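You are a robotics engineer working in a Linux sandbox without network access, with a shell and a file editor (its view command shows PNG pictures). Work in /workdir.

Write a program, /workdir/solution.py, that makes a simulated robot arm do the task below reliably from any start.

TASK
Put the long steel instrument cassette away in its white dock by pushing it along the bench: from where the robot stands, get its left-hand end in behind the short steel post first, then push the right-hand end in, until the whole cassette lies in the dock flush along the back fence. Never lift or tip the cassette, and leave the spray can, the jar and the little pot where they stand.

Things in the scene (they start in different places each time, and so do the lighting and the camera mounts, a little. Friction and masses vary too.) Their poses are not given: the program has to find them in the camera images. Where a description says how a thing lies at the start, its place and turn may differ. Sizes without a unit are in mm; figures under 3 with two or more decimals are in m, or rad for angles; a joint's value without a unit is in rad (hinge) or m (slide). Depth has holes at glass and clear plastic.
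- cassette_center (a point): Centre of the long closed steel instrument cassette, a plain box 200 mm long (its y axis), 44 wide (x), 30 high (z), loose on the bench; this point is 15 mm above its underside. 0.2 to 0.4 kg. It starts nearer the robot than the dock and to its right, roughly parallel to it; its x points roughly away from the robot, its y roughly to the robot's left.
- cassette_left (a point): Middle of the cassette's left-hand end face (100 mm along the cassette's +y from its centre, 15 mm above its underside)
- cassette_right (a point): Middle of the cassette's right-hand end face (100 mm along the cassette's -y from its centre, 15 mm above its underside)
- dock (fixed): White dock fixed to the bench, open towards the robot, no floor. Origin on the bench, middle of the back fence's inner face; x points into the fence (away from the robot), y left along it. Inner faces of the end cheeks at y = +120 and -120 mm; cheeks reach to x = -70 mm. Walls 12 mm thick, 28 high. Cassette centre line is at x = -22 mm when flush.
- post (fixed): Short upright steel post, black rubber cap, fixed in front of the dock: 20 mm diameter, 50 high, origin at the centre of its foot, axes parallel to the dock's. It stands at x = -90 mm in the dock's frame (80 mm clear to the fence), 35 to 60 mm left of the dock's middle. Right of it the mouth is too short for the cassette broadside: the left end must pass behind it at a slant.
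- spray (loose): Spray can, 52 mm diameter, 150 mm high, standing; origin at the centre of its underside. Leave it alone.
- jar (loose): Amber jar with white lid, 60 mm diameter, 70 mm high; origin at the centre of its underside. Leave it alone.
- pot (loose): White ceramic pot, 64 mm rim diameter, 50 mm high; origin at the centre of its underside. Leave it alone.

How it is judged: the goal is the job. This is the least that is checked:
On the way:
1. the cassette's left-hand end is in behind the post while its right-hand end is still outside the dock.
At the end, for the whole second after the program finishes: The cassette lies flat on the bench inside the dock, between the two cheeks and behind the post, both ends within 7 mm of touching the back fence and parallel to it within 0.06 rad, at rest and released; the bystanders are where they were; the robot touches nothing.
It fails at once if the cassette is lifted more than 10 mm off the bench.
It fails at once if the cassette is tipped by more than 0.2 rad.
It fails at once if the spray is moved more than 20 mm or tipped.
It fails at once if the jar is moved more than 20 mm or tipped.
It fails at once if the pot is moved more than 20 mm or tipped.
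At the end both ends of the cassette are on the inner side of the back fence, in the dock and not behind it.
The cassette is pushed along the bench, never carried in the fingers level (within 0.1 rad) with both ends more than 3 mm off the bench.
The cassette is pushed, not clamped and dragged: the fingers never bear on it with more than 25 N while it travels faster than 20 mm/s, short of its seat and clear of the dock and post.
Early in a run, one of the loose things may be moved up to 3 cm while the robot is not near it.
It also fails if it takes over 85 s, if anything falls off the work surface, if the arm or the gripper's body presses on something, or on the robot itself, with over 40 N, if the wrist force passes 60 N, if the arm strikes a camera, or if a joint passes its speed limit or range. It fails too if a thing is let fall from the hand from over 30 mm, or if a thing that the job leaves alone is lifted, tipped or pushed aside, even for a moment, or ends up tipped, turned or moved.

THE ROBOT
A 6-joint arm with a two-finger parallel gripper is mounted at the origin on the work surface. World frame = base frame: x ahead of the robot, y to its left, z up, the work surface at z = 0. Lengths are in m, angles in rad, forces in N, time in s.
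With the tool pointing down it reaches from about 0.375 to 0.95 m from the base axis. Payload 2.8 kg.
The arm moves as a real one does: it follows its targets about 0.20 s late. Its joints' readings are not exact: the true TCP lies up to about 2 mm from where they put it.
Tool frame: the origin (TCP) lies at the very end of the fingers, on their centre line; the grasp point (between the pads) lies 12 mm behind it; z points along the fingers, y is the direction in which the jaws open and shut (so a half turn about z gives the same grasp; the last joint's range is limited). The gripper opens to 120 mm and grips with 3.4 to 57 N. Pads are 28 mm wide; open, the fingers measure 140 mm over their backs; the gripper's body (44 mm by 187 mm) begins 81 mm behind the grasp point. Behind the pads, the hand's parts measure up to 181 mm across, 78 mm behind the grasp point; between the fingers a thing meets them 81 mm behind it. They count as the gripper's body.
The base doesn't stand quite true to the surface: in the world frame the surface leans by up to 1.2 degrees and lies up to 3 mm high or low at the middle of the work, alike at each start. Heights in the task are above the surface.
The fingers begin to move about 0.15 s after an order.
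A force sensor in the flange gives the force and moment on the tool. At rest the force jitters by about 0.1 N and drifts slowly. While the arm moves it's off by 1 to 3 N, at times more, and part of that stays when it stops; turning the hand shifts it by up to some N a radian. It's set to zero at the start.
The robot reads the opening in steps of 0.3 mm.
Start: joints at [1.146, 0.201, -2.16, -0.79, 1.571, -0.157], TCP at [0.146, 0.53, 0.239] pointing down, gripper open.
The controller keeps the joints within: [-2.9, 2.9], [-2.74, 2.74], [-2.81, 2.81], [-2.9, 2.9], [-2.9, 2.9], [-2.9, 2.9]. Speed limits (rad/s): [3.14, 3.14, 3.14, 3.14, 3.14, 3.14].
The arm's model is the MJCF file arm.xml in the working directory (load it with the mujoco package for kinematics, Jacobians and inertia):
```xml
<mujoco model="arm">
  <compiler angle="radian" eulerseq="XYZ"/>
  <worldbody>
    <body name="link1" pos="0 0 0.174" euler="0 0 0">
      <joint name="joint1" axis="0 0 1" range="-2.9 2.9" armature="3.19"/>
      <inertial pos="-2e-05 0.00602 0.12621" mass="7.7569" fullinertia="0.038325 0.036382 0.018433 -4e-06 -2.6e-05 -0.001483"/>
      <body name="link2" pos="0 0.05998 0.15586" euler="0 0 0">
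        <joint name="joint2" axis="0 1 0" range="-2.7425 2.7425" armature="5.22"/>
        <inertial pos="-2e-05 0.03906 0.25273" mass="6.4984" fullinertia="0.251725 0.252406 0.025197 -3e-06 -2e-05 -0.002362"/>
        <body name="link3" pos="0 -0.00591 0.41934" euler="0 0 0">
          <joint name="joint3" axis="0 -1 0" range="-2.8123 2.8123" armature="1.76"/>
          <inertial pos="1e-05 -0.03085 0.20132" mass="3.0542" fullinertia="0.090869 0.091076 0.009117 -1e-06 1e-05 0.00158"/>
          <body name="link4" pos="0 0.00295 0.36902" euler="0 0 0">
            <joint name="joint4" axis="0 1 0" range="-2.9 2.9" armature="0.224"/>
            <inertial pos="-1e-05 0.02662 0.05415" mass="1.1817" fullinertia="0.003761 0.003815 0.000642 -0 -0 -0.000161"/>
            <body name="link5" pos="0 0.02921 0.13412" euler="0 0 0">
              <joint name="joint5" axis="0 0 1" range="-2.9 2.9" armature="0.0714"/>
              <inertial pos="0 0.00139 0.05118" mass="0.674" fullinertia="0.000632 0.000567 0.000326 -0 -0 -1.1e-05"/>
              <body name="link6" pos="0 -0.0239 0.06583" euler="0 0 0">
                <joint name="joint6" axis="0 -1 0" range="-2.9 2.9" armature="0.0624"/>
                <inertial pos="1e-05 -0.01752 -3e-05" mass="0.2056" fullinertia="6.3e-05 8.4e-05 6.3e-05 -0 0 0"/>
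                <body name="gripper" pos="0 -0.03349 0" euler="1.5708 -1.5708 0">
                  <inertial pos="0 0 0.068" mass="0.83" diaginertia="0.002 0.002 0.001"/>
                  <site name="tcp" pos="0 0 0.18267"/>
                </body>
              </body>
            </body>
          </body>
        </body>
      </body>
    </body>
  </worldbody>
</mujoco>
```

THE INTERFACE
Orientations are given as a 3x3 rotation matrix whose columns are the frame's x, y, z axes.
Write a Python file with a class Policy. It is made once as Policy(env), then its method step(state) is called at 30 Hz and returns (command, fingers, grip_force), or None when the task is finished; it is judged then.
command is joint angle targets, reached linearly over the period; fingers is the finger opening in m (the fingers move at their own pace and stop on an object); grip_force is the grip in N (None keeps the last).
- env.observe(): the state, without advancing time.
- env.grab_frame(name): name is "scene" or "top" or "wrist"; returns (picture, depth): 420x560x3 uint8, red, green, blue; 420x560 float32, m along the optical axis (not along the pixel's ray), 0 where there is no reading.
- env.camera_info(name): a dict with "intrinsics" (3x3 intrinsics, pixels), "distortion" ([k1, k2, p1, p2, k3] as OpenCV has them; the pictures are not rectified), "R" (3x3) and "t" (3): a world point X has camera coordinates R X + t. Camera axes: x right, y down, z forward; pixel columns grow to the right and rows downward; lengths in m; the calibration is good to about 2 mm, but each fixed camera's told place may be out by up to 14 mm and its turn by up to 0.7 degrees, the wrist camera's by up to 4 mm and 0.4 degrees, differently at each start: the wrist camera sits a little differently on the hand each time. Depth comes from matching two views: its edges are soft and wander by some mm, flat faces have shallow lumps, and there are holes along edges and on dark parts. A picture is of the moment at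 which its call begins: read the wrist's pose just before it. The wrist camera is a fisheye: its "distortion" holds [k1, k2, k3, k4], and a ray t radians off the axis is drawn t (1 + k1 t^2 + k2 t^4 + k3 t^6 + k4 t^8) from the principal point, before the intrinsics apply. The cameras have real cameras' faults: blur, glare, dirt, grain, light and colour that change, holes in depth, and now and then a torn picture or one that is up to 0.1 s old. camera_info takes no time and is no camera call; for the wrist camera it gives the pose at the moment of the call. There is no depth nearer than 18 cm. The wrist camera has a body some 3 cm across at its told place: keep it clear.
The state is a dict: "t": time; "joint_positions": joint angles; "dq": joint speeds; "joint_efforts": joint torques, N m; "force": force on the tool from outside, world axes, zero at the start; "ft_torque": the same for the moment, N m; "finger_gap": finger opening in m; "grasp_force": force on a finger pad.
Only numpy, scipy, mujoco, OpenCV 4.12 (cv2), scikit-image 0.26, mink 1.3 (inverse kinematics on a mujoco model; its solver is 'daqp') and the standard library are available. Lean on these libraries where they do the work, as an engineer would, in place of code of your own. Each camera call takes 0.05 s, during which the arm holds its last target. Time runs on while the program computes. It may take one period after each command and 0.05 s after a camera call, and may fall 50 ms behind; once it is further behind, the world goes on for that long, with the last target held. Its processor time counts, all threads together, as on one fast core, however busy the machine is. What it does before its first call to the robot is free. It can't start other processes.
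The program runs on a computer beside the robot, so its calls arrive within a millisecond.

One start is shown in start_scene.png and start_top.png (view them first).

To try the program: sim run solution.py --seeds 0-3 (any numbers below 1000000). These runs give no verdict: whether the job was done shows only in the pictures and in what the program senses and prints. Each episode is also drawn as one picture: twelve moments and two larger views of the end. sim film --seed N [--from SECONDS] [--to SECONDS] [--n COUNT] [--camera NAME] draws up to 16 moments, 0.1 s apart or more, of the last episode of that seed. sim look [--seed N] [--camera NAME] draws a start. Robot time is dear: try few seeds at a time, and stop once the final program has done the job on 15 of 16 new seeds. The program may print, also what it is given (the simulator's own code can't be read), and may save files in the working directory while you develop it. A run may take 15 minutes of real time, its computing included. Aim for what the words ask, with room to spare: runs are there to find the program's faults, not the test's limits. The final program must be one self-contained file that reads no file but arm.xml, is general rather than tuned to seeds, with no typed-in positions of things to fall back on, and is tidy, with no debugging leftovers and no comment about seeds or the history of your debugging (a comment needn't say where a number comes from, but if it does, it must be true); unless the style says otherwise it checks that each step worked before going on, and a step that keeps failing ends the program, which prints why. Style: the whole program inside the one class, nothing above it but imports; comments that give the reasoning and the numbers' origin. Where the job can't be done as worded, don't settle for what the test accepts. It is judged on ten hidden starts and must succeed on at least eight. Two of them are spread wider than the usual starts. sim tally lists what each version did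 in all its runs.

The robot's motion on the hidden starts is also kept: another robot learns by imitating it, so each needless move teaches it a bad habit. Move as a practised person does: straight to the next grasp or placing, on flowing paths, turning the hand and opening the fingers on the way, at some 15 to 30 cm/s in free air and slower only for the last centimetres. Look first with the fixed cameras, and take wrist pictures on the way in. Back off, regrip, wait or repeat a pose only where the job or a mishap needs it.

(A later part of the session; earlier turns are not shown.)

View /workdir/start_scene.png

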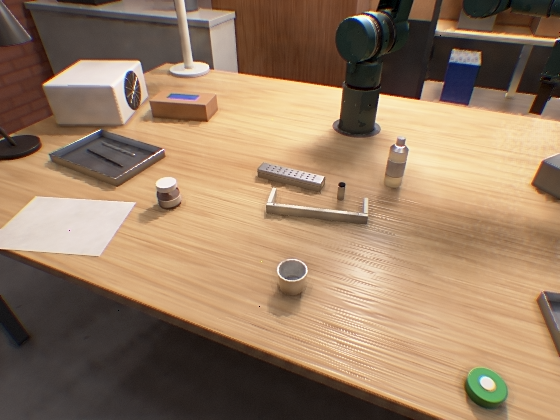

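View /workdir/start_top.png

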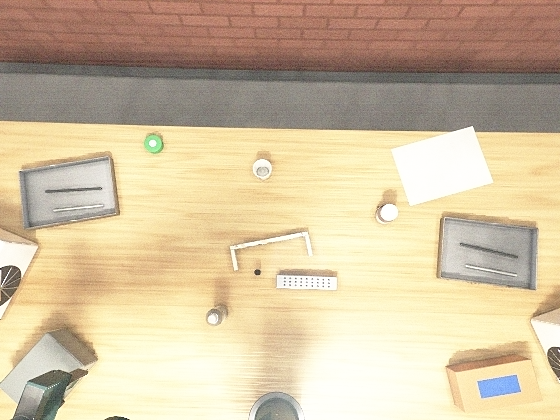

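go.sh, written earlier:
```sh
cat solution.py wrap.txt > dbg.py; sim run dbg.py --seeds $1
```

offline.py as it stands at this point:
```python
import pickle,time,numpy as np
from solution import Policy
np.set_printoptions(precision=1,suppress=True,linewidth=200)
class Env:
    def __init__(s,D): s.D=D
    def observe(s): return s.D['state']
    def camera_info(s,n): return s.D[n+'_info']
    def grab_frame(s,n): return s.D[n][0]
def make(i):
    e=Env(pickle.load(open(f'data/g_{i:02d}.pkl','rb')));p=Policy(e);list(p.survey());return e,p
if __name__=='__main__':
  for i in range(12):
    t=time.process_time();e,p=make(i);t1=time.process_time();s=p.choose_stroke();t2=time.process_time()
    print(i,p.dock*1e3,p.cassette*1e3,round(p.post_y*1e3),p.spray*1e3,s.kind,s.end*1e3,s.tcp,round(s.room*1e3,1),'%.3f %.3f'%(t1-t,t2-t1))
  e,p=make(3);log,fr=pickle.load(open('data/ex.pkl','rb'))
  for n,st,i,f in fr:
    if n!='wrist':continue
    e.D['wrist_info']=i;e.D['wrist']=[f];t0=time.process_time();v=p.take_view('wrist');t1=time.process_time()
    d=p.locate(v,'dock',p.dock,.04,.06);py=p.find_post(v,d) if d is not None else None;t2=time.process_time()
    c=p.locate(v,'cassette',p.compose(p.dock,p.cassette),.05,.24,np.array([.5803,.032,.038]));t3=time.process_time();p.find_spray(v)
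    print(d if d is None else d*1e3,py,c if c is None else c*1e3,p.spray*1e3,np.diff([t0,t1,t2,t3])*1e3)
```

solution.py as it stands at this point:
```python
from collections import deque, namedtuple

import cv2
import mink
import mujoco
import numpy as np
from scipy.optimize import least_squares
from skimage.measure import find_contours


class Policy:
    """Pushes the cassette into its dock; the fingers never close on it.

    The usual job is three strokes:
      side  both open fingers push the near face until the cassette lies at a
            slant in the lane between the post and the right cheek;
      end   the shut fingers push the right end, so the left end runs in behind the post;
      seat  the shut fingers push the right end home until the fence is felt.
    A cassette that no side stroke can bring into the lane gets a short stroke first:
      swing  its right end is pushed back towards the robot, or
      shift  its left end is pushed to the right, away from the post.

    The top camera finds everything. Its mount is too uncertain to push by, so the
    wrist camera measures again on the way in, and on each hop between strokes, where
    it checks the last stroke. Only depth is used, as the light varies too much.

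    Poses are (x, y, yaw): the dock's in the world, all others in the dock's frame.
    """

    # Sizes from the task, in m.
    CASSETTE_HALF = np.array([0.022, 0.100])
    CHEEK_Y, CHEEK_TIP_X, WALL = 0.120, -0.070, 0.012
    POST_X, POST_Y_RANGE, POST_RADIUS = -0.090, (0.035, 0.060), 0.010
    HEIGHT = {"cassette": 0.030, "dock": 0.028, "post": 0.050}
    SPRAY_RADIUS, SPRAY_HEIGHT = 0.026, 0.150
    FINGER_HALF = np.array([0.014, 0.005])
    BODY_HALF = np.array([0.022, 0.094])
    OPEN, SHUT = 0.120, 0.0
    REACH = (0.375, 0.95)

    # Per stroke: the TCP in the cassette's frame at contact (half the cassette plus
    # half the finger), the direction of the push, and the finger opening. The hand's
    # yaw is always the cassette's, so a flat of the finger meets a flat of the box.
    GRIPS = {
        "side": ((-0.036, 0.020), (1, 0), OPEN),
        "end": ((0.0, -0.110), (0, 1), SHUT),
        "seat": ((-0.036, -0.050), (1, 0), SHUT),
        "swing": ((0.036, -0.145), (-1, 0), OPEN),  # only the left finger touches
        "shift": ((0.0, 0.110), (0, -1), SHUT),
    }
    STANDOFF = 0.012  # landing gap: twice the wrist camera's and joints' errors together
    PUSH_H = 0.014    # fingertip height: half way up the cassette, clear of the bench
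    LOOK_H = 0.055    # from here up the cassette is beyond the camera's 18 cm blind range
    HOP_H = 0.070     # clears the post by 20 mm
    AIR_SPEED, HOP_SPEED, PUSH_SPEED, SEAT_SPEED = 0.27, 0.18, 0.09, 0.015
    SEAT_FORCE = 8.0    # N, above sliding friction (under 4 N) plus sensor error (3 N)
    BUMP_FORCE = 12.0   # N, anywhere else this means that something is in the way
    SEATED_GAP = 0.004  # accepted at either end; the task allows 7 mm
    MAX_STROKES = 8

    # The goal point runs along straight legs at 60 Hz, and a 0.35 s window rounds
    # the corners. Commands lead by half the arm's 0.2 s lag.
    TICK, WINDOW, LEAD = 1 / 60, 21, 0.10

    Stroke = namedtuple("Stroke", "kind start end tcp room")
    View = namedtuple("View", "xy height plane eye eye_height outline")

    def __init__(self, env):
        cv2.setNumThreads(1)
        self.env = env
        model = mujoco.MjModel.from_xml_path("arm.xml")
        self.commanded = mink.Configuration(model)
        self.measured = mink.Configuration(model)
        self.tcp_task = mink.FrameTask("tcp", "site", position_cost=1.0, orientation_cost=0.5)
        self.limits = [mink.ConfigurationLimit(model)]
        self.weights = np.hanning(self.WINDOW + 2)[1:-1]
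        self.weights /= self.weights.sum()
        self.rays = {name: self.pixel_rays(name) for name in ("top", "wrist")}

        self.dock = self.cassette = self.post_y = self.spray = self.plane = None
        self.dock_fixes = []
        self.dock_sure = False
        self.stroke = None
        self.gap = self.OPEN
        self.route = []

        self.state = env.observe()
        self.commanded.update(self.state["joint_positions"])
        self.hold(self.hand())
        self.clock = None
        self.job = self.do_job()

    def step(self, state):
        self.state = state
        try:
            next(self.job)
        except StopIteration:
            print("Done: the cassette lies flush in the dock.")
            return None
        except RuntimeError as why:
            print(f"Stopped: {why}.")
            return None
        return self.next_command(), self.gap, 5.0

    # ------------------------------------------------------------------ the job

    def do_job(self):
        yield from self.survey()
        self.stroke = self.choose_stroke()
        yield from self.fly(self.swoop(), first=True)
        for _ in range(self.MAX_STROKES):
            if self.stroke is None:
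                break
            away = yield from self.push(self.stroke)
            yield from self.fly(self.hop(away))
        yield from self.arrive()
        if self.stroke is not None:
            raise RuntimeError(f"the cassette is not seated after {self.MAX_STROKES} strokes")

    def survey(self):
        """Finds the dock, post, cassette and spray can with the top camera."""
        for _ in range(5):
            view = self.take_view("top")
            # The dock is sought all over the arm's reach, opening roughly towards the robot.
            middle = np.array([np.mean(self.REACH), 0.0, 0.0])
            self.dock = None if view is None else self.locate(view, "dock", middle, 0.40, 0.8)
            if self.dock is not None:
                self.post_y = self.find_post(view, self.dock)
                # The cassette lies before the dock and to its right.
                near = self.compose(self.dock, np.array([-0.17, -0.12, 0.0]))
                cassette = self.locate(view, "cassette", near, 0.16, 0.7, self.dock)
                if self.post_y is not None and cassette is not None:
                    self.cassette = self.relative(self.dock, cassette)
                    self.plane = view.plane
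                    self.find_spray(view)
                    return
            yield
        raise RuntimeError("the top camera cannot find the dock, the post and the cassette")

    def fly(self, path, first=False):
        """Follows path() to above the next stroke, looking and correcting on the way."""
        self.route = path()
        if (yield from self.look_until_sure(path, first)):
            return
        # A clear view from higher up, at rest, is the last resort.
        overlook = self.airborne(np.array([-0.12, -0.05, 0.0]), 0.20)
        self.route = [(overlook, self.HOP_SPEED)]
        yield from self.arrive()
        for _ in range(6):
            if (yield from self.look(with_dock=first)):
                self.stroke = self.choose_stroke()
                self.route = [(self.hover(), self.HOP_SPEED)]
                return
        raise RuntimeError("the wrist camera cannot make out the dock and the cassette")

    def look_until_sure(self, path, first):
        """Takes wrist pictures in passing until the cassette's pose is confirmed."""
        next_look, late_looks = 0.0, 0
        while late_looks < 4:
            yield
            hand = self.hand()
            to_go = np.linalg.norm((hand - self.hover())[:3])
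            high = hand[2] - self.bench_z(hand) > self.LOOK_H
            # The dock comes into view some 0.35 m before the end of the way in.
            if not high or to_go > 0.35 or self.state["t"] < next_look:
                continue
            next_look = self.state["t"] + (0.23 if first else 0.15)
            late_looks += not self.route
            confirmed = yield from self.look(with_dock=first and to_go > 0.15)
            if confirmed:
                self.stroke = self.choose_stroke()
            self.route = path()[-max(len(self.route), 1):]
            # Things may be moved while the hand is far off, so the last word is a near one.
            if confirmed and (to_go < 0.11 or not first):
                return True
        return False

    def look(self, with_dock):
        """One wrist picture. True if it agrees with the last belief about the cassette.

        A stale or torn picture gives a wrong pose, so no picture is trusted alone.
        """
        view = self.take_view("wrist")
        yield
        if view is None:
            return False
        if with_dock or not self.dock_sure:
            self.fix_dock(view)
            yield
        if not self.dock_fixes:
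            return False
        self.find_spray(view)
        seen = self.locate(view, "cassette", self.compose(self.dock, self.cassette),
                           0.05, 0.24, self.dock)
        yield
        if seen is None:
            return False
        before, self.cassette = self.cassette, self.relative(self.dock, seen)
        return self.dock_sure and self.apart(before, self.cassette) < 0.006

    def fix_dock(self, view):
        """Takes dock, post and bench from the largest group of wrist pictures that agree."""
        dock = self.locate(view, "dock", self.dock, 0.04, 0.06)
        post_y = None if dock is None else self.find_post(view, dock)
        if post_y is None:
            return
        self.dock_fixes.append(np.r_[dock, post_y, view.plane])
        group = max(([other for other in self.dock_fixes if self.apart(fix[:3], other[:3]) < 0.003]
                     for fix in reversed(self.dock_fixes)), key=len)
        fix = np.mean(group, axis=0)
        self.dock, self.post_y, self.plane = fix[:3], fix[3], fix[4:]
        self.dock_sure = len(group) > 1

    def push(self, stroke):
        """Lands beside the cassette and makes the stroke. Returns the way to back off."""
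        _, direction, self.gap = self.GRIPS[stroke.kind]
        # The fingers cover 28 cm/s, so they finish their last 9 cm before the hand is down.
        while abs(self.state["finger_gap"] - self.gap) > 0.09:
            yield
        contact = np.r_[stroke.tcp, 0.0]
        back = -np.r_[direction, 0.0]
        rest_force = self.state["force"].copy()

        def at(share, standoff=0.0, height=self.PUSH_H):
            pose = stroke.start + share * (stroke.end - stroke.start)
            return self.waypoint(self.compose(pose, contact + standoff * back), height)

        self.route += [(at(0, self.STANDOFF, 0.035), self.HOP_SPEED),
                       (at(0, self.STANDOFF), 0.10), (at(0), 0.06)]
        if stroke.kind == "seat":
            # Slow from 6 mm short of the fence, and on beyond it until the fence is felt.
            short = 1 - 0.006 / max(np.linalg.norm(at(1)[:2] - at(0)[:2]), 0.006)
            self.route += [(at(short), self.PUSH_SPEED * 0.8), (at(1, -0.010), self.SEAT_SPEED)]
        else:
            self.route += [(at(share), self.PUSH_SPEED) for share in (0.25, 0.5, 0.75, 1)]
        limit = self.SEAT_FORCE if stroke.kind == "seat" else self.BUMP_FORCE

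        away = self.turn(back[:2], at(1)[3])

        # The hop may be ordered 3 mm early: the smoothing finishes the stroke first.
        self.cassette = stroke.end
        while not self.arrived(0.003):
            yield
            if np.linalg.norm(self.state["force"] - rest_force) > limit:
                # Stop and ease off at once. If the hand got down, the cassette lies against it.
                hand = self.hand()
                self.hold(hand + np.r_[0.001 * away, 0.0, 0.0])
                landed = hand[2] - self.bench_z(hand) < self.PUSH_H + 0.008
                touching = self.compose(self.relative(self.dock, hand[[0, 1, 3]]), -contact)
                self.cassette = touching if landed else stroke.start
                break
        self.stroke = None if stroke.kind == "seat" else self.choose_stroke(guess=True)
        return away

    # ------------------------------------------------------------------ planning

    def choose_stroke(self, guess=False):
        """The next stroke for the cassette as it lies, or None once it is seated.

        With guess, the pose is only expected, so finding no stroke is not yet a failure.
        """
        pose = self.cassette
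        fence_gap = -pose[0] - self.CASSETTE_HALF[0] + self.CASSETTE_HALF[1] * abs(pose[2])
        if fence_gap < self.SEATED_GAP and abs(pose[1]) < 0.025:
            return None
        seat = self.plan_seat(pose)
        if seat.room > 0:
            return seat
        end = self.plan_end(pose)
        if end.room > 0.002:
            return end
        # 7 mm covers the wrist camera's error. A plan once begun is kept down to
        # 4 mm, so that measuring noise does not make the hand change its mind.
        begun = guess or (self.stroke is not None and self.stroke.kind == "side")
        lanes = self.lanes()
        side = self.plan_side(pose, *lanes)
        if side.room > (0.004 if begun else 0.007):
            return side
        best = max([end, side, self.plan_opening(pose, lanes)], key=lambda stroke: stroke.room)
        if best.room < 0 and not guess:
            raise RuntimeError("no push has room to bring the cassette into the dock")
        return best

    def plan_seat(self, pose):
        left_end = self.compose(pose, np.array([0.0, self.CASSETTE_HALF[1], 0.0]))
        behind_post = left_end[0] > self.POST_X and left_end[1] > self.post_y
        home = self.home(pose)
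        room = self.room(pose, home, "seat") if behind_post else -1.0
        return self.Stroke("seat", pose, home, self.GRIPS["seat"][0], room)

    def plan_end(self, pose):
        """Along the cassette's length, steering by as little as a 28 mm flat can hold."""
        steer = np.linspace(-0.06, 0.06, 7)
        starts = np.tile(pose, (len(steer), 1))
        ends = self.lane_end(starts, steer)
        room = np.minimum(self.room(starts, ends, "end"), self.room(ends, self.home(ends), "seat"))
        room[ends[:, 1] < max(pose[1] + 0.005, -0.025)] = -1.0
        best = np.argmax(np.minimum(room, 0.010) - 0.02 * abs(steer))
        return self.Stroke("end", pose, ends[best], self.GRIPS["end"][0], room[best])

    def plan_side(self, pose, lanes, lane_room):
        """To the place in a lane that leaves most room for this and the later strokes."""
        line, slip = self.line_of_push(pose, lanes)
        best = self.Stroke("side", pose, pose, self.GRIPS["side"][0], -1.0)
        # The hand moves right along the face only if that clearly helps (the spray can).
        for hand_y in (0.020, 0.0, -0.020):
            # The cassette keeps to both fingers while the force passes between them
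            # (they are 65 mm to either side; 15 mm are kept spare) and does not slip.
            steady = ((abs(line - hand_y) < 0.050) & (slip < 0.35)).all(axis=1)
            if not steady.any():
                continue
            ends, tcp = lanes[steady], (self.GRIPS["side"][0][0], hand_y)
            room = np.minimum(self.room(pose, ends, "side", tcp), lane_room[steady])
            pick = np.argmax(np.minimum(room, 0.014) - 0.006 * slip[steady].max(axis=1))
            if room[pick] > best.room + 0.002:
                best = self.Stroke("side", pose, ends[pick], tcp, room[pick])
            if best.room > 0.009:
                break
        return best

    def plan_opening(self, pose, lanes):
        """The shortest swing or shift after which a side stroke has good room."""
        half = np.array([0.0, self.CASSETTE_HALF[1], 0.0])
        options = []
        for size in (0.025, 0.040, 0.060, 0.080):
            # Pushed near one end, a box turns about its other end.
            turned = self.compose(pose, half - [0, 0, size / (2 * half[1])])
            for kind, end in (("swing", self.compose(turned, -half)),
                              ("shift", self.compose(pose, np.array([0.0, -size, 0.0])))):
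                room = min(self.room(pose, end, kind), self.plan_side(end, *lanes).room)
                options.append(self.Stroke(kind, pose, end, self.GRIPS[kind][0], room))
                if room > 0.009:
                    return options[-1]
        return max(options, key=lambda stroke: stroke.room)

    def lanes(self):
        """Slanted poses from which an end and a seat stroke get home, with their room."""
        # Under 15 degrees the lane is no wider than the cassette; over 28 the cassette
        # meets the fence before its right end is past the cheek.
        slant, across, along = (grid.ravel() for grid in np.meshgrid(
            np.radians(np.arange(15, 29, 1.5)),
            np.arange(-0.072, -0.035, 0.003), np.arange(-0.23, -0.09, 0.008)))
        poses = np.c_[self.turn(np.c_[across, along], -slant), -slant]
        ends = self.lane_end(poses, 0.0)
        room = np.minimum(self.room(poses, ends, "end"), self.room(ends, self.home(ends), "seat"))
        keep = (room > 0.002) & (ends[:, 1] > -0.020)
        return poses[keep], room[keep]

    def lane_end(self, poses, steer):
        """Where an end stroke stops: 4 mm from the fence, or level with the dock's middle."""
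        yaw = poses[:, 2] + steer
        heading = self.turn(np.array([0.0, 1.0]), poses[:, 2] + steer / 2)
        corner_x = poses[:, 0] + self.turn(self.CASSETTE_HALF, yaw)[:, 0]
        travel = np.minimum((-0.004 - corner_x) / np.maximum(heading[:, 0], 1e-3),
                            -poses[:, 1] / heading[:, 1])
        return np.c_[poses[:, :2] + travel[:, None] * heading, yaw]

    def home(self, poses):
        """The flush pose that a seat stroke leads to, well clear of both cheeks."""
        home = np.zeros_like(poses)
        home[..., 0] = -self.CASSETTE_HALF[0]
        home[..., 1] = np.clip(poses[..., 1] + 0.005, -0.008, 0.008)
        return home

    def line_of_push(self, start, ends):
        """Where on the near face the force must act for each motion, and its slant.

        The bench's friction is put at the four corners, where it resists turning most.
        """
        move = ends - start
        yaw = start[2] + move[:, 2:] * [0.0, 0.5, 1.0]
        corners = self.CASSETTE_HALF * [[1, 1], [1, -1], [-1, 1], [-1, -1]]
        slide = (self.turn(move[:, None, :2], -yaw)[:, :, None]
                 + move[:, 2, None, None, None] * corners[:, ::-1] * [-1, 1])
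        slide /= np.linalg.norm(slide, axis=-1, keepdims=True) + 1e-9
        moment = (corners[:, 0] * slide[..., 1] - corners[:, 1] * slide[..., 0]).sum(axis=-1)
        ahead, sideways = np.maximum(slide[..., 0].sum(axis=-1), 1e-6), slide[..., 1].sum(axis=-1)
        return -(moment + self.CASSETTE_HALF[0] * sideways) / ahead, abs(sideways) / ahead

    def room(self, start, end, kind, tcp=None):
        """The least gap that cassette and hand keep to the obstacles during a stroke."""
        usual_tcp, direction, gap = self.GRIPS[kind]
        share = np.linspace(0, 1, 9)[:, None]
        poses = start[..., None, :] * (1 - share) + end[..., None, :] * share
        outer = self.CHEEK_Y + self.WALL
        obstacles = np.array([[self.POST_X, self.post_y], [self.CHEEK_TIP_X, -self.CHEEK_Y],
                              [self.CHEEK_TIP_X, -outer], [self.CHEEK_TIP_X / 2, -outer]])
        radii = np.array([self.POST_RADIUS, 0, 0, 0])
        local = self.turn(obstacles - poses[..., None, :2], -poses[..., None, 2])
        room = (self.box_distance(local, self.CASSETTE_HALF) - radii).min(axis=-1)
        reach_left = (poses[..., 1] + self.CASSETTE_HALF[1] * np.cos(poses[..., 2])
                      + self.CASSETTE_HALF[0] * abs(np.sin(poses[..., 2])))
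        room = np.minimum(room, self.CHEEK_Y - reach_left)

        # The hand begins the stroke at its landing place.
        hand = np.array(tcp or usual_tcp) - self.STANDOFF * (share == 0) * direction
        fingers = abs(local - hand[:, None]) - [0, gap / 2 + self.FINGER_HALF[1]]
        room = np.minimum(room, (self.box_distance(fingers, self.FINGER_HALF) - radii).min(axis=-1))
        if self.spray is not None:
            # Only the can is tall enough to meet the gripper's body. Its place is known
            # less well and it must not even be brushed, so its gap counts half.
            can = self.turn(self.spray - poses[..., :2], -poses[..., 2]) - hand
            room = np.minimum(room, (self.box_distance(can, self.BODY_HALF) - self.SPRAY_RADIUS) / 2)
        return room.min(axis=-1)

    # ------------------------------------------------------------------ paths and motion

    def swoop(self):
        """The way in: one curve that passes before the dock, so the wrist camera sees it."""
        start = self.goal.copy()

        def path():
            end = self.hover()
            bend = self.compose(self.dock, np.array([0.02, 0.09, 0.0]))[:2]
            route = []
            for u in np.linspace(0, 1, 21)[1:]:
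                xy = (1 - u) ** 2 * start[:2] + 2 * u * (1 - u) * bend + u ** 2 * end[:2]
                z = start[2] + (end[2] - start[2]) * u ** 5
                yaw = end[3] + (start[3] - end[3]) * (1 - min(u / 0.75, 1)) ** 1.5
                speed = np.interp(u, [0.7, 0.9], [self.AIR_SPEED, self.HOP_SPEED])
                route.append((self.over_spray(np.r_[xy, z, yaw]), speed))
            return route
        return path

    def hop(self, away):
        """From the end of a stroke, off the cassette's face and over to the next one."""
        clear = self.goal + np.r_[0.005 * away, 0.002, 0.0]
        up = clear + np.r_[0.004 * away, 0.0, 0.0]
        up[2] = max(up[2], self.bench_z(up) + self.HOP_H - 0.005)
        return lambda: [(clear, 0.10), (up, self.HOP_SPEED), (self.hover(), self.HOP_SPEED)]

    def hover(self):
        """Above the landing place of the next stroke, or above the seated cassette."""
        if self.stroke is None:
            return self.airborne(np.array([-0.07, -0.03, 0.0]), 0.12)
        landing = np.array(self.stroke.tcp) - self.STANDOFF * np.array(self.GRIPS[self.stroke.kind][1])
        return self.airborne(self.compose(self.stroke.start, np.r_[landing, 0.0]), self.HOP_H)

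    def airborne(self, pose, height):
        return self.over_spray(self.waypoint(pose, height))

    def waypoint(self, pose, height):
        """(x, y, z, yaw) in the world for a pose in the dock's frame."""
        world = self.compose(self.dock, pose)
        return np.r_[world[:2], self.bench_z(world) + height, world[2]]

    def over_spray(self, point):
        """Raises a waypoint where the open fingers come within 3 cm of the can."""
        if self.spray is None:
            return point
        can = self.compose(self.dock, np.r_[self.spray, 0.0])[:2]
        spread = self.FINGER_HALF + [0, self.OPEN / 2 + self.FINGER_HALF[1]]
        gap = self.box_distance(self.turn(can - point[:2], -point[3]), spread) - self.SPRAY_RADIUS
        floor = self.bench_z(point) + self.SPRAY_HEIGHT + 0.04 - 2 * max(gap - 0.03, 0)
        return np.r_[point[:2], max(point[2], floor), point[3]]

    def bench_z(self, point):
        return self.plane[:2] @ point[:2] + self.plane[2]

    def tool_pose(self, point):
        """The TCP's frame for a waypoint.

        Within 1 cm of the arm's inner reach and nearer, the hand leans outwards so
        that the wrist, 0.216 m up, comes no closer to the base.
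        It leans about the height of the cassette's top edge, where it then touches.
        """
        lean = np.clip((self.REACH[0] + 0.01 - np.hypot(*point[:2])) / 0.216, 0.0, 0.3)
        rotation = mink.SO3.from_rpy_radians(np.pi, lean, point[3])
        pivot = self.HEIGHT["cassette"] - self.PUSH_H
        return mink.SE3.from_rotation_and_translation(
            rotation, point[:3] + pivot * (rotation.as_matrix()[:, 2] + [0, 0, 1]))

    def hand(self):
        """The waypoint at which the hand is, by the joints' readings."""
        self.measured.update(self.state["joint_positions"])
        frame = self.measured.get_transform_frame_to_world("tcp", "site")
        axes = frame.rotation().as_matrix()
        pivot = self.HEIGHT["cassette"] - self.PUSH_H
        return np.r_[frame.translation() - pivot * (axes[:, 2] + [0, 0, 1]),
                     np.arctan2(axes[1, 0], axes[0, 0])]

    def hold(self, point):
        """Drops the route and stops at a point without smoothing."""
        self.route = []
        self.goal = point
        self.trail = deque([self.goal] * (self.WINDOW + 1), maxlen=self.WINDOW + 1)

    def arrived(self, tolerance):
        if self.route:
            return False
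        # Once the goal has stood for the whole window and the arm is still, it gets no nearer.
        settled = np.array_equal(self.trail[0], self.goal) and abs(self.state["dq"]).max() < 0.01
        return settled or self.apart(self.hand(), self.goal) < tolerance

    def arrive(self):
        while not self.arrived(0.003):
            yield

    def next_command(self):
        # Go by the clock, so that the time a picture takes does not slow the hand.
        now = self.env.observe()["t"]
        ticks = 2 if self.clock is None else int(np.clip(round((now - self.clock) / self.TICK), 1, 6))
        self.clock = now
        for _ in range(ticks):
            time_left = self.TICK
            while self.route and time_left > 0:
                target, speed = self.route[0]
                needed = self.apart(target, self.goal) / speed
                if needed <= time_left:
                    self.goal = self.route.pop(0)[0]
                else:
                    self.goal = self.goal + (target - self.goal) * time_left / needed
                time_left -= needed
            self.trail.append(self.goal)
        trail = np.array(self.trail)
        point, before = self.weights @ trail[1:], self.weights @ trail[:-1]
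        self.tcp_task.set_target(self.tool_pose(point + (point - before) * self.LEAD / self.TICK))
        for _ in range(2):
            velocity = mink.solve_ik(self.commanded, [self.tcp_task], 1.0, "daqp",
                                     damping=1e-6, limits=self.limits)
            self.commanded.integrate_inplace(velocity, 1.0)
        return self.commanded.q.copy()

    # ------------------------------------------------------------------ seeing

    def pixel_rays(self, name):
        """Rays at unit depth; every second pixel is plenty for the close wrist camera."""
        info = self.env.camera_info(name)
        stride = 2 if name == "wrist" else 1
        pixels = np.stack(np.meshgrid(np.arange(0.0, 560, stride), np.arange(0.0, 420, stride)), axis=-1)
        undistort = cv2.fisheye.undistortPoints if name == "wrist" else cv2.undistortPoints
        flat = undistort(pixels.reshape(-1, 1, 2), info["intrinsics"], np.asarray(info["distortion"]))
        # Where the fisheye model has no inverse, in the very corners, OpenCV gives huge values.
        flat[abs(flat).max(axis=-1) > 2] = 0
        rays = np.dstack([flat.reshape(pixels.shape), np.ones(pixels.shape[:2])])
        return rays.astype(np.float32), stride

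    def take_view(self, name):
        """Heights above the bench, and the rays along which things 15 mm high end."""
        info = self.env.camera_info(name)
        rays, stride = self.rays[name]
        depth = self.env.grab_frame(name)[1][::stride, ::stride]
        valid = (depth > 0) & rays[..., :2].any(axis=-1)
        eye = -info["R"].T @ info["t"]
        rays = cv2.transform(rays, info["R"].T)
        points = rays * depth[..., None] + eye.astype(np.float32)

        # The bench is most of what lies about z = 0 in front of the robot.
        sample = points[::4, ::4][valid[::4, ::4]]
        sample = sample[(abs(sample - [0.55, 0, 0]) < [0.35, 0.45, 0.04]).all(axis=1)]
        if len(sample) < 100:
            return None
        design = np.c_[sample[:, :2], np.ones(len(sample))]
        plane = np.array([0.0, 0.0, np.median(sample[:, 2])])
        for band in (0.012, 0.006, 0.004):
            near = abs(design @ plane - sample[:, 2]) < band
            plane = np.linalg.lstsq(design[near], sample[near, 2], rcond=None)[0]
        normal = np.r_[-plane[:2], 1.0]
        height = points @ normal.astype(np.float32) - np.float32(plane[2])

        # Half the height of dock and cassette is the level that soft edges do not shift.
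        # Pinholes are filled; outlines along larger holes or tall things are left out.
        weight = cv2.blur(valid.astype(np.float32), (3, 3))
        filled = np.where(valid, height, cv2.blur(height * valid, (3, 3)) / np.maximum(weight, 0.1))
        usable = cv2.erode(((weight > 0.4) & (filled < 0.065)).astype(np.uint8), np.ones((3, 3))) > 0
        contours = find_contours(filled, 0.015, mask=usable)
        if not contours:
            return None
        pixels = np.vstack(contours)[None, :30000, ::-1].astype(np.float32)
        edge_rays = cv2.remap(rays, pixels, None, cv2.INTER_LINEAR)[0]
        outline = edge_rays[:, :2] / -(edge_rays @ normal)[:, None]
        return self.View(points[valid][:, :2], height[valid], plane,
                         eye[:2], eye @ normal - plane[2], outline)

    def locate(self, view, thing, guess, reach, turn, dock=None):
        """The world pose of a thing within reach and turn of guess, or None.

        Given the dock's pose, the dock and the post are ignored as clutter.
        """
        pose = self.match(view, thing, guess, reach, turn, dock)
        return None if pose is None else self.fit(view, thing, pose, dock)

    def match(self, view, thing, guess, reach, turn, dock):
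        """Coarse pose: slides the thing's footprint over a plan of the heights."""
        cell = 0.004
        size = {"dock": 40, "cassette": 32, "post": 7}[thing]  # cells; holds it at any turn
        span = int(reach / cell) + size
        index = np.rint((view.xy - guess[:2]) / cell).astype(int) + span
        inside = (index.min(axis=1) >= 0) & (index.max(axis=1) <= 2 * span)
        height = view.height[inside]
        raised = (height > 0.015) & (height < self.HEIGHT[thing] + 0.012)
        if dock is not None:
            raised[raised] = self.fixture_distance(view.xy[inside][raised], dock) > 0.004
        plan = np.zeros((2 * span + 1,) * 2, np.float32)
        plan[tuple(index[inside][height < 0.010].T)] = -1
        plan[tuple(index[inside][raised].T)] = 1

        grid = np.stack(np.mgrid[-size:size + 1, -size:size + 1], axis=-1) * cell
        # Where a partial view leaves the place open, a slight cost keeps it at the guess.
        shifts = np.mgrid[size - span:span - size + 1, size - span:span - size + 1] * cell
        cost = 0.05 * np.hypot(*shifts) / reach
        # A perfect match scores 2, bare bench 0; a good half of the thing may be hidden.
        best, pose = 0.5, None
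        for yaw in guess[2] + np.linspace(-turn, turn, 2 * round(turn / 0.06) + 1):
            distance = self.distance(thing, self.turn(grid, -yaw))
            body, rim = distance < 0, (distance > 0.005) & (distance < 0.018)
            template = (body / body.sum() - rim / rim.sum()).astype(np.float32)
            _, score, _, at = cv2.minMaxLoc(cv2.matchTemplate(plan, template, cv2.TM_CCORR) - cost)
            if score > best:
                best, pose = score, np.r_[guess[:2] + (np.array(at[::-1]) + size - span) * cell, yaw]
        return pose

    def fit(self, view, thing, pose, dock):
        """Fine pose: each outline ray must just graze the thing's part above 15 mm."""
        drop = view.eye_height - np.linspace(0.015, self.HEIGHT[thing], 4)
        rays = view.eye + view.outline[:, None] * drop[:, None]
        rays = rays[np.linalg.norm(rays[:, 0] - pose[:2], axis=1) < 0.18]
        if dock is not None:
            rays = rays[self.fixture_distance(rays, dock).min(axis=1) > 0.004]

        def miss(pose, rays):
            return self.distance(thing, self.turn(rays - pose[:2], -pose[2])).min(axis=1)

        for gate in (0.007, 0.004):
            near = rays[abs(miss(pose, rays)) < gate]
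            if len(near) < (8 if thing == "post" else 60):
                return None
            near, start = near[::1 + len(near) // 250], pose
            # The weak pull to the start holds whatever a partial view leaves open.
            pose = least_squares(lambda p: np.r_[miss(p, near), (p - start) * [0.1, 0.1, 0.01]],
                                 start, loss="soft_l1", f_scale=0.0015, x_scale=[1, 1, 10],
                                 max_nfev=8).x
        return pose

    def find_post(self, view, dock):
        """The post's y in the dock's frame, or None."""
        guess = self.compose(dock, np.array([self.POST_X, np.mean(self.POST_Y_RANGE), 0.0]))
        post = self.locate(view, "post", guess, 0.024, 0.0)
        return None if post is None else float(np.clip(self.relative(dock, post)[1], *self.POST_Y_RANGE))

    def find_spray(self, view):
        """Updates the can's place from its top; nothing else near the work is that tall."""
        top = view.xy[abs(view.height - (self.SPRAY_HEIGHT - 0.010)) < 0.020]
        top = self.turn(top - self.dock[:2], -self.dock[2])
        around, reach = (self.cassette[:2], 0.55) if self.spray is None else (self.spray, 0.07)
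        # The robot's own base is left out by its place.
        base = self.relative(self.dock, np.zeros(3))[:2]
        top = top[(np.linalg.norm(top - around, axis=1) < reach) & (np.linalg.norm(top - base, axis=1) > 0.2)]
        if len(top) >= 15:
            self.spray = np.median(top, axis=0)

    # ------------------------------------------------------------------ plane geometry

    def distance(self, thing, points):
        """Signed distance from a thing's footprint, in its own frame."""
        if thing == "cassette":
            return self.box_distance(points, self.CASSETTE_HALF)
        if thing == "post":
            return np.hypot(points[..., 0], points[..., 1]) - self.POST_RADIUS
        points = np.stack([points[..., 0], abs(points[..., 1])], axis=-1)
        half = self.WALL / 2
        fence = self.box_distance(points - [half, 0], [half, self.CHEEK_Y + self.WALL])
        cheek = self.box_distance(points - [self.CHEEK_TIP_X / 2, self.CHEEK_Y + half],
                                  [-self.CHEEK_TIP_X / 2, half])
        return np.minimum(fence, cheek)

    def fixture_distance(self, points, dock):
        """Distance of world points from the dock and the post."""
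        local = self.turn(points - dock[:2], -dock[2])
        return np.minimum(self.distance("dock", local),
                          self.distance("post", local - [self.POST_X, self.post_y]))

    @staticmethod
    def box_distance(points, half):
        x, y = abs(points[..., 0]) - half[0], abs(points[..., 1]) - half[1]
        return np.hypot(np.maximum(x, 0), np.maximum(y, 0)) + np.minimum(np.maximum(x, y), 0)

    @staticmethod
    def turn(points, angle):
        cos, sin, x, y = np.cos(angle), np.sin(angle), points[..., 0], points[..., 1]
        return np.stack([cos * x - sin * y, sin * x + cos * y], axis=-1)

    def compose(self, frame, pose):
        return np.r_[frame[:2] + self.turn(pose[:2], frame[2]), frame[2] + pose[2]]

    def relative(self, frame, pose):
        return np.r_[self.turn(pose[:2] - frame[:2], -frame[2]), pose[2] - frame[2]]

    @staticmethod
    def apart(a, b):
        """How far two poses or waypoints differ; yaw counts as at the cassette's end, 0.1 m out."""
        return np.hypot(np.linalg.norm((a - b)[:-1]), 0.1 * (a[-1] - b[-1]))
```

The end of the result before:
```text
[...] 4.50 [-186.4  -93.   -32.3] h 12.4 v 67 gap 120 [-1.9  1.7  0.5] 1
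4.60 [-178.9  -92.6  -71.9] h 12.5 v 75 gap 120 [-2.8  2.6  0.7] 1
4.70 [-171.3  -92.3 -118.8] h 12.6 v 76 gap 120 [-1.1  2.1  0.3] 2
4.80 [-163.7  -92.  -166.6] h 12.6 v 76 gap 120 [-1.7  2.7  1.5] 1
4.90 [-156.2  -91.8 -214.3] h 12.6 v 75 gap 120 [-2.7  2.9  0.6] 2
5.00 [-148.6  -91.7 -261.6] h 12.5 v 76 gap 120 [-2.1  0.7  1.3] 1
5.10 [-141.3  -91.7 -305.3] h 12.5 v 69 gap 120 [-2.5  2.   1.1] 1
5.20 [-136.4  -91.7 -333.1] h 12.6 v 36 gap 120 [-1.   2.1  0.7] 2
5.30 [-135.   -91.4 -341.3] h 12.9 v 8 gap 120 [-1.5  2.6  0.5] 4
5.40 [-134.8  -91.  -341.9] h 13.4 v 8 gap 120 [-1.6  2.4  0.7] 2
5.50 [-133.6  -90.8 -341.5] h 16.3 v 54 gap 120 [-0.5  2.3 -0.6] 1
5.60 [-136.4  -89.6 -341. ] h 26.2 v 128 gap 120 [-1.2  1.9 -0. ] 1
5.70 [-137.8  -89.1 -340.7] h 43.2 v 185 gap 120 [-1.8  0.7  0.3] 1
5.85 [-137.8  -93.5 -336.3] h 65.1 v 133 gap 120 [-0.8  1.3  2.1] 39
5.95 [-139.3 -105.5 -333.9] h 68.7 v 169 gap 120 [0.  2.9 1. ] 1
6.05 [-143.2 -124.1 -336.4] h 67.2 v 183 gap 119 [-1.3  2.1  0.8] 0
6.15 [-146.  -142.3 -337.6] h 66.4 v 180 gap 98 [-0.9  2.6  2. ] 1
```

```bash
cd /workdir; OPENBLAS_NUM_THREADS=1 python3 - <<'E'
from offline import *
for i in range(12):
    e,p=make(i);v=p.take_view('top');L=p.turn(v.xy-p.dock[:2],-p.dock[2])
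    ok=(np.linalg.norm(L-p.spray,axis=1)>.09)&(v.xy[:,0]>.3)&(abs(v.xy[:,1])<.5)
    j=np.median(L[ok&(v.height>.062)&(v.height<.085)],0)
    po=np.median(L[ok&(v.height>.04)&(v.height<.055)&(np.linalg.norm(L-j,axis=1)>.08)&(np.linalg.norm(L-[-.09,.05],axis=1)>.04)],0)
    w=lambda a:p.compose(p.dock,np.r_[a,0])[:2]*1e3
    print(i,'jar',j*1e3,w(j),'pot',po*1e3,w(po),'jar in cassette',p.relative(p.cassette,np.r_[j,0])[:2]*1e3)
E
```

```text
0 jar [ 107.  -358.5] [ 723.6 -258.8] pot [128.4 -67.8] [809.3  19.7] jar in cassette [ 323.4 -200.7]
1 jar [ 701.1 -627.2] [1388.  -234.9] pot [ 774.  -443.1] [1422.6  -39.9] jar in cassette [ 850.6 -497.3]
2 jar [  89.7 -231.1] [ 741.  -257.5] pot [102.1  96.9] [815.6  62.2] jar in cassette [276.2 -76. ]
3 jar [ 134.3 -351.2] [ 727.5 -326.1] pot [222.9 100.7] [798. 129.] jar in cassette [ 294.9 -198.4]
4 jar [ 137.1 -226.5] [ 731.4 -267.9] pot [140.9 204.4] [813.6 155.1] jar in cassette [294.4 -95.3]
5 jar [ 130.2 -261.1] [ 736.  -266.8] pot [ 70.4 -59.8] [697.3 -60.3] jar in cassette [ 330.8 -131. ]
6 jar [ 810.3 -123.8] [1422.8 -172.8] pot [802.2 121.9] [1427.5   73. ] jar in cassette [ 961.4 -131.2]
7 jar [  95.8 -313.3] [ 751.2 -296.5] pot [139.  -57.9] [826.5 -48.6] jar in cassette [ 268.  -166.4]
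8 jar [ 698.4 -376.6] [1422.  -198.1] pot [740.9 -83.6] [1431.5   97.8] jar in cassette [ 897.  -152.8]
9 jar [ -50.9 -269.3] [ 698.5 -265.6] pot [142.5  27.2] [855.5  51.7] jar in cassette [ 156.5 -111.4]
10 jar [ 126.6 -276.8] [ 715.2 -255. ] pot [127.   74.4] [776.5  90.7] jar in cassette [ 304.2 -164.3]
11 jar [ 150.7 -177.4] [ 696.  -261.7] pot [178.7  87.3] [775.2  -7.7] jar in cassette [305.4 -58.1]
```

```bash
cd /workdir; head -7 ed.py > ed2.py; cat > lib_ed.py <<'E'
s=open('solution.py').read()
def rep(a,b):
    global s
    assert s.count(a)==1,(s.count(a),a)
    s=s.replace(a,b)
def between(a,b,new):
    global s
    i=s.index(a);j=s.index(b,i);s=s[:i]+new+s[j:]
def save(): open('solution.py','w').write(s)
E
python3 - <<'E'
from lib_ed import *
rep("    SPRAY_RADIUS, SPRAY_HEIGHT = 0.026, 0.150\n","    SPRAY_RADIUS, SPRAY_HEIGHT = 0.026, 0.150\n    JAR_RADIUS, JAR_HEIGHT = 0.030, 0.070\n")
rep("self.post_y = self.spray = self.plane = None","self.post_y = self.plane = None\n        self.spray = self.jar = None")
rep('"""Finds the dock, post, cassette and spray can with the top camera."""','''"""Finds everything with the top camera, but for the low pot beyond the fence."""''')
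rep("                    self.find_spray(view)\n","                    self.spray = self.find_top(view, self.SPRAY_HEIGHT, self.cassette[:2], 0.5)\n                    self.jar = self.find_top(view, self.JAR_HEIGHT, self.cassette[:2], 0.5, self.spray)\n")
rep("        self.find_spray(view)\n        seen","""        if self.spray is not None:
            spray = self.find_top(view, self.SPRAY_HEIGHT, self.spray, 0.07)
            self.spray = self.spray if spray is None else spray
        seen""")
between("    def find_spray(","    # ------------------------------------------------------------------ plane geo",'''    def find_top(self, view, height, around, reach, taller=None):
        """The nearest thing of this height, as a point in the dock's frame, or None.

        The flanks of a taller thing pass through the same height, so they are left out.
        """
        top = self.turn(view.xy[abs(view.height - height) < 0.012] - self.dock[:2], -self.dock[2])
        if taller is not None:
            top = top[np.linalg.norm(top - taller, axis=1) > 0.09]
        distance = np.linalg.norm(top - around, axis=1)
        if np.count_nonzero(distance < reach) < 15:
            return None
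        # The tenth nearest point belongs to the thing even if there are a few strays.
        seed = top[np.argsort(distance)[10]]
        return np.median(top[np.linalg.norm(top - seed, axis=1) < 0.07], axis=0)

''')
between("        fingers = abs(local","        return room.min",'''        finger = [0, gap / 2 + self.FINGER_HALF[1]]
        to_fingers = self.box_distance(abs(local - hand[:, None]) - finger, self.FINGER_HALF)
        room = np.minimum(room, (to_fingers - radii).min(axis=-1))
        # Only the can is tall enough to meet the gripper's body. Bystanders' places are
        # known less well and they must not even be brushed, so their gaps count half.
        for place, radius, half in ((self.spray, self.SPRAY_RADIUS, self.BODY_HALF),
                                    (self.jar, self.JAR_RADIUS, self.FINGER_HALF + finger)):
            if place is not None:
                from_hand = self.turn(place - poses[..., :2], -poses[..., 2]) - hand
                room = np.minimum(room, (self.box_distance(from_hand, half) - radius) / 2)
''')
rep("self.fit(view, thing, pose, dock)","self.fit(view, thing, pose, guess, dock)")
rep("def fit(self, view, thing, pose, dock)","def fit(self, view, thing, pose, guess, dock)")
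between("            near, start = near[","        return pose\n",'''            near = near[::1 + len(near) // 250]
            # The weak pull to the guess holds whatever a partial view leaves open.
            pose = least_squares(lambda p: np.r_[miss(p, near), (p - guess) * [0.2, 0.2, 0.01]],
                                 pose, loss="soft_l1", f_scale=0.0015, x_scale=[1, 1, 10],
                                 max_nfev=8).x
''')
between("            high = hand[2]","            if confirmed:\n",'''            high = hand[2] - self.bench_z(hand) > self.LOOK_H
            # From the height of the way in, the camera sees about 0.2 m ahead and to each side.
            ahead, aside, _ = self.relative(hand[[0, 1, 3]], self.dock)
            with_dock = first and ahead < 0.19 and abs(aside) < 0.20
            if not high or self.state["t"] < next_look or (first and not with_dock and to_go > 0.15):
                continue
            next_look = self.state["t"] + (0.23 if first else 0.15)
            late_looks += not self.route
            confirmed = yield from self.look(with_dock)
''')
rep('''        limit = self.SEAT_FORCE if stroke.kind == "seat" else self.BUMP_FORCE
''','')
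rep('''        rest_force = self.state["force"].copy()
''','')
rep('''        self.cassette = stroke.end
        while not self.arrived(0.003):
            yield
            if np.linalg.norm(self.state["force"] - rest_force) > limit:
''','''        self.cassette = stroke.end
        # The sensor's zero wanders as the hand turns, so the zero is the last half second's
        # median, kept from the moment that the hand slows for the fence.
        recent = deque([self.state["force"]], maxlen=15)
        while not self.arrived(0.003):
            yield
            feeling = stroke.kind == "seat" and len(self.route) <= 1
            if not feeling:
                recent.append(self.state["force"])
            limit = self.SEAT_FORCE if feeling else self.BUMP_FORCE
            if np.linalg.norm(self.state["force"] - np.median(recent, axis=0)) > limit:
''')
rep('''        # The hop may be ordered 3 mm early: the smoothing finishes the stroke first.
        self.cassette = stroke.end
''','''        self.cassette = stroke.end
''')
rep('''        recent = deque([self.state["force"]], maxlen=15)
''','''        recent = deque([self.state["force"]], maxlen=15)
        # The hop may be ordered 3 mm early: the smoothing finishes the stroke first.
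''')
rep("SEAT_FORCE = 8.0    # N, above sliding friction (under 4 N) plus sensor error (3 N)","SEAT_FORCE = 7.0    # N, above the cassette's friction (under 4 N) plus sensor error (3 N)")
save()
E
sed -i 's/p.find_spray(v)/0/; s/p.spray\*1e3,s.kind/p.spray*1e3,p.jar*1e3,s.kind/' offline.py; OPENBLAS_NUM_THREADS=1 python3 offline.py
cat >> wrap.txt <<'E'
    def take_view(s,n):
        g=s.env.grab_frame
        class E:
            def __getattr__(_,k): return getattr(env,k)
            def grab_frame(_,n):
                i=env.camera_info(n);f=g(n);s.shots.append((s.state['t'],n,i,f[1].astype('f4')));return f
        env=s.env;s.env=E()
        try: return super().take_view(n)
        finally: s.env=env
E
sed -i 's/s.log=\[\];/s.log=[];s.shots=[];/; s/s.plane,s.post_y),open/s.plane,s.post_y,s.shots),open/' wrap.txt; sed -i 's/plane,py=/plane,py,*_=/' tr.py
sh go.sh 6,12-14
```

```text
0 [ 699.3  114.5 -225.2] [-162.2  -89.4 -229.8] 59 [-238.5   71.7] [ 107.1 -358.7] side [-101.3 -106.3 -340.3] (-0.036, 0.02) 11.1 0.410 0.049
1 [575.6 239.3 201.6] [-163.6 -154.9   29.1] 47 [-160.9  142.6] [-552.3 -114.2] side [-115.8 -162.2 -314.2] (-0.036, 0.02) 8.2 0.455 0.048
2 [ 696.9  -13.5 -191.6] [-170.2 -110.3 -166.5] 53 [-272.4  280.9] [  88.7 -230.4] side [-113.1 -124.2 -392.7] (-0.036, 0.02) 14.5 0.364 0.046
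3 [579.3  19.3  39.6] [-158.9 -150.4   -7.7] 47 [-520.1   -4.3] [ 135.1 -351.1] side [-118.5 -158.  -366.5] (-0.036, 0.02) 9.7 0.418 0.051
4 [ 637.8  -20.3 -183.1] [-152.7 -117.8  -45.8] 45 [-280.6  323.2] [ 136.  -227.1] side [-109.8 -127.1 -366.5] (-0.036, 0.02) 11.3 0.362 0.043
5 [ 633.5    6.4 -103.6] [-179.2  -85.6 -139. ] 47 [-259.4  283.2] [ 129.7 -260.8] side [-109.8 -106.5 -418.9] (-0.036, 0.02) 12.3 0.342 0.042
6 [620.1  -6.8 -52.2] [-159.7 -150.8  163.3] 51 [-244.6  314.8] [  50.6 -325.7] swing [-172.1 -152.    38.3] (0.036, -0.145) 9.7 0.415 0.046
7 [ 696.    26.4 -127.6] [-155.9 -123.1  -91.2] 57 [-316.2  195.1] [  95.8 -312.7] side [-116.2 -131.6 -392.7] (-0.036, 0.02) 16.0 0.385 0.041
8 [685.9  98.1 111.9] [-176.1 -125.1 -111.2] 45 [-277.6  198.6] [ -13.6 -366.2] side [-119.2 -138.9 -392.7] (-0.036, 0.02) 11.3 0.366 0.038
seed 6: ran (17.93 s, 0.22 s of it while the program computed)
  peaks (forces smoothed over 0.04 s; joint_speed as a share of its limit): {'wrist_N': 22.77, 'joint_speed': 0.23}
  printed:
      look 2.43 h=227 1 False [-159.3 -151.   151.4] d [  0.3  -0.2 -11.9] False
      look 2.68 h=223 2 True [-159.7 -149.8  151.1] d [-0.4  1.2 -0.3] True
      look 2.93 h=217 3 True [-159.7 -150.3  152.5] d [ 0.1 -0.5  1.3] True
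      look 3.18 h=206 4 True [-159.8 -150.6  151.6] d [-0.2 -0.3 -0.9] True
      look 3.43 h=190 5 True [-159.6 -151.1  150.6] d [ 0.3 -0.6 -1. ] True
      look 3.68 h=169 6 True [-159.6 -152.1  147.7] d [-0.1 -0.9 -3. ] True
      look 3.93 h=148 6 True [-159.5 -152.1  152.3] d [0.1 0.  4.6] True
      look 4.18 h=124 6 True [-159.4 -152.1  148.9] d [ 0.1 -0.  -3.4] True
    swing t=4.30 [-159.4 -152.1  148.9] -> [-171.9 -153.2   23.9] (0.036, -0.145) room 9.1
      pushed t=5.60 [-171.9 -153.2   23.9] Fmax 3.0
      look 6.17 h=64 6 True [-167.6 -152.4  -18.1] d [  4.3   0.8 -42. ] False
      look 6.32 h=70 6 True [-169.2 -152.2   -0.7] d [-1.6  0.2 17.4] True
    side t=6.43 [-169.2 -152.2   -0.7] -> [-120.  -159.1 -340.3] (-0.036, 0.02) room 9.8
      pushed t=8.67 [-120.  -159.1 -340.3] Fmax 3.2
      look 9.20 h=56 6 True [-117.4 -156.8 -339.8] d [2.6 2.2 0.6] True
    end t=9.32 [-117.4 -156.8 -339.8] -> [ -61.9    0.  -339.8] (0.0, -0.11) room 10.4
      pushed t=12.52 [ -61.9    0.  -339.8] Fmax 4.1
      look 13.08 h=59 6 True [ -64.    -0.2 -341.3] d [-2.  -0.2 -1.6] True
    seat t=13.20 [ -64.    -0.2 -341.3] -> [-22.    4.8   0. ] (-0.036, -0.05) room 9.6
      pushed t=15.40 [-22.3   4.8 -22.1] Fmax 13.3
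      look 15.97 h=59 6 True [-21.6   3.    0.9] d [ 0.7 -1.9 23. ] True
    Done: the cassette lies flush in the dock.
    end t=16.5 dock [624.8  -3.5 -52.1] post 51 spray [-244.6  314.8] maxstep 0.064 file r_625_-4
seed 12: ran (13.76 s, 0.12 s of it while the program computed)
  peaks (forces smoothed over 0.04 s; joint_speed as a share of its limit): {'wrist_N': 20.73, 'joint_speed': 0.28}
  printed:
      look 2.14 h=225 1 False [-151.9  -96.5   15.2] d [ -0.3  -0.3 -12. ] False
      look 2.39 h=219 2 True [-151.8  -96.7   15.6] d [ 0.  -0.2  0.4] True
      look 2.64 h=203 3 True [-151.6  -95.5   12.5] d [ 0.2  1.2 -3.1] True
      look 2.89 h=172 4 True [-151.5  -95.3    8. ] d [ 0.1  0.2 -4.5] True
      look 3.14 h=139 5 True [-152.2  -95.6   10.5] d [-0.7 -0.3  2.5] True
    side t=3.29 [-152.2  -95.6   10.5] -> [ -98.4 -105.7 -366.5] (-0.036, 0.02) room 9.7
      pushed t=5.16 [ -98.4 -105.7 -366.5] Fmax 3.1
      look 5.69 h=55 5 True [ -96.3 -109.  -368.5] d [ 2.1 -3.3 -2. ] True
    end t=5.81 [ -96.3 -109.  -368.5] -> [ -58.8   -9.  -348.5] (0.0, -0.11) room 5.8
      pushed t=8.38 [ -58.8   -9.  -348.5] Fmax 2.8
      look 8.94 h=58 5 True [ -58.8   -8.4 -354.5] d [ 0.1  0.6 -6. ] True
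    seat t=9.06 [ -58.8   -8.4 -354.5] -> [-22.   -3.4   0. ] (-0.036, -0.05) room 10.6
      pushed t=11.12 [-23.   -3.1 -28.1] Fmax 11.2
      look 11.69 h=59 5 True [-21.   -4.6   1.8] d [ 2.  -1.5 29.8] True
    Done: the cassette lies flush in the dock.
    end t=12.3 dock [ 636.1   46.7 -143.7] post 40 spray [-259.8  180.2] maxstep 0.052 file r_636_47
seed 13: ran (16.81 s, 0.09 s of it while the program computed)
  peaks (forces smoothed over 0.04 s; joint_speed as a share of its limit): {'wrist_N': 19.93, 'joint_speed': 0.2}
  printed:
      look 2.08 h=228 1 False [-151.7  -84.9  134.3] d [-0.   1.6 -3.7] False
      look 2.33 h=224 2 True [-151.8  -86.   137.4] d [-0.1 -1.1  3.1] True
      look 2.58 h=216 3 True [-151.9  -85.6  134.8] d [-0.   0.4 -2.6] True
      look 2.83 h=203 4 True [-151.7  -86.1  132.1] d [ 0.2 -0.5 -2.8] True
      look 3.08 h=184 5 True [-151.6  -87.9  130.4] d [ 0.1 -1.8 -1.6] True
      look 3.33 h=157 6 True [-151.8  -85.4  132. ] d [-0.2  2.5  1.6] True
      look 3.58 h=130 6 True [-151.5  -87.3  130.6] d [ 0.4 -1.9 -1.4] True
    swing t=3.73 [-151.5  -87.3  130.6] -> [-163.9  -88.2    5.6] (0.036, -0.145) room 12.9
      pushed t=4.99 [-163.9  -88.2    5.6] Fmax 4.3
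      look 5.56 h=61 6 True [-159.3  -88.1  -25.8] d [  4.6   0.1 -31.3] True
    side t=5.67 [-159.3  -88.1  -25.8] -> [-103.9 -102.  -392.7] (-0.036, 0.02) room 16.3
      pushed t=8.18 [-103.9 -102.  -392.7] Fmax 3.6
      look 8.74 h=56 6 True [-101.4 -100.3 -388.4] d [2.6 1.7 4.3] True
    end t=8.86 [-101.4 -100.3 -388.4] -> [ -62.2   -4.6 -388.4] (0.0, -0.11) room 14.4
      pushed t=11.32 [ -62.2   -4.6 -388.4] Fmax 3.6
      look 11.89 h=57 6 True [ -64.6   -6.  -391.3] d [-2.4 -1.4 -3. ] True
    seat t=12.01 [ -64.6   -6.  -391.3] -> [-22.  -1.   0.] (-0.036, -0.05) room 13.2
      pushed t=14.14 [-23.4  -0.5 -28.6] Fmax 9.0
      look 14.71 h=58 6 True [-22.2  -2.1   0.8] d [ 1.1 -1.6 29.4] True
    Done: the cassette lies flush in the dock.
    end t=15.4 dock [ 694.4  149.9 -105. ] post 58 spray [-302.    76.6] maxstep 0.053 file r_694_150
seed 14: ran (14.43 s, 0.08 s of it while the program computed)
  peaks (forces smoothed over 0.04 s; joint_speed as a share of its limit): {'wrist_N': 16.67, 'joint_speed': 0.22}
  printed:
      look 2.43 h=224 1 False [-166.6 -117.4 -219.8] d [-1.4 -1.6  8.3] False
      look 2.68 h=218 2 True [-166.  -117.6 -207.8] d [ 0.6 -0.1 11.9] True
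      look 2.93 h=205 3 True [-166.  -117.3 -213.8] d [ 0.   0.3 -6. ] True
      look 3.18 h=187 4 True [-166.1 -116.8 -212. ] d [-0.1  0.5  1.8] True
      look 3.43 h=160 5 True [-166.2 -116.9 -210.1] d [-0.  -0.1  1.9] True
      look 3.68 h=130 5 True [-166.2 -117.1 -214.5] d [-0.1 -0.2 -4.4] True
    side t=3.83 [-166.2 -117.1 -214.5] -> [-116.2 -131.6 -392.7] (-0.036, 0.02) room 12.7
      pushed t=5.43 [-116.2 -131.6 -392.7] Fmax 3.1
      look 5.97 h=55 5 True [-115.1 -130.  -393.5] d [ 1.1  1.5 -0.8] True
    end t=6.08 [-115.1 -130.  -393.5] -> [ -62.7   -3.7 -393.5] (0.0, -0.11) room 13.3
      pushed t=8.95 [ -62.7   -3.7 -393.5] Fmax 3.6
      look 9.48 h=56 5 True [ -64.3   -3.8 -397.7] d [-1.6 -0.1 -4.2] True
    seat t=9.60 [ -64.3   -3.8 -397.7] -> [-22.    1.2   0. ] (-0.036, -0.05) room 12.0
      pushed t=11.97 [-21.5   0.9 -23.4] Fmax 7.8
      look 12.53 h=58 5 True [-22.3   1.1  -0.6] d [-0.8  0.2 22.7] True
    Done: the cassette lies flush in the dock.
    end t=13.0 dock [597.2 -94.  160.7] post 49 spray None maxstep 0.048 file r_597_-94
seed 6 drawn, picture: /workdir/pics/film_22_6.png
seed 12 drawn, picture: /workdir/pics/film_22_12.png
seed 13 drawn, picture: /workdir/pics/film_22_13.png
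seed 14 drawn, picture: /workdir/pics/film_22_14.png
4 run
Traceback (most recent call last):
  File "/workdir/offline.py", line 14, in <module>
    print(i,p.dock*1e3,p.cassette*1e3,round(p.post_y*1e3),p.spray*1e3,p.jar*1e3,s.kind,s.end*1e3,s.tcp,round(s.room*1e3,1),'%.3f %.3f'%(t1-t,t2-t1))
                                                          ~~~~~~~^~~~
TypeError: unsupported operand type(s) for *: 'NoneType' and 'float'
```

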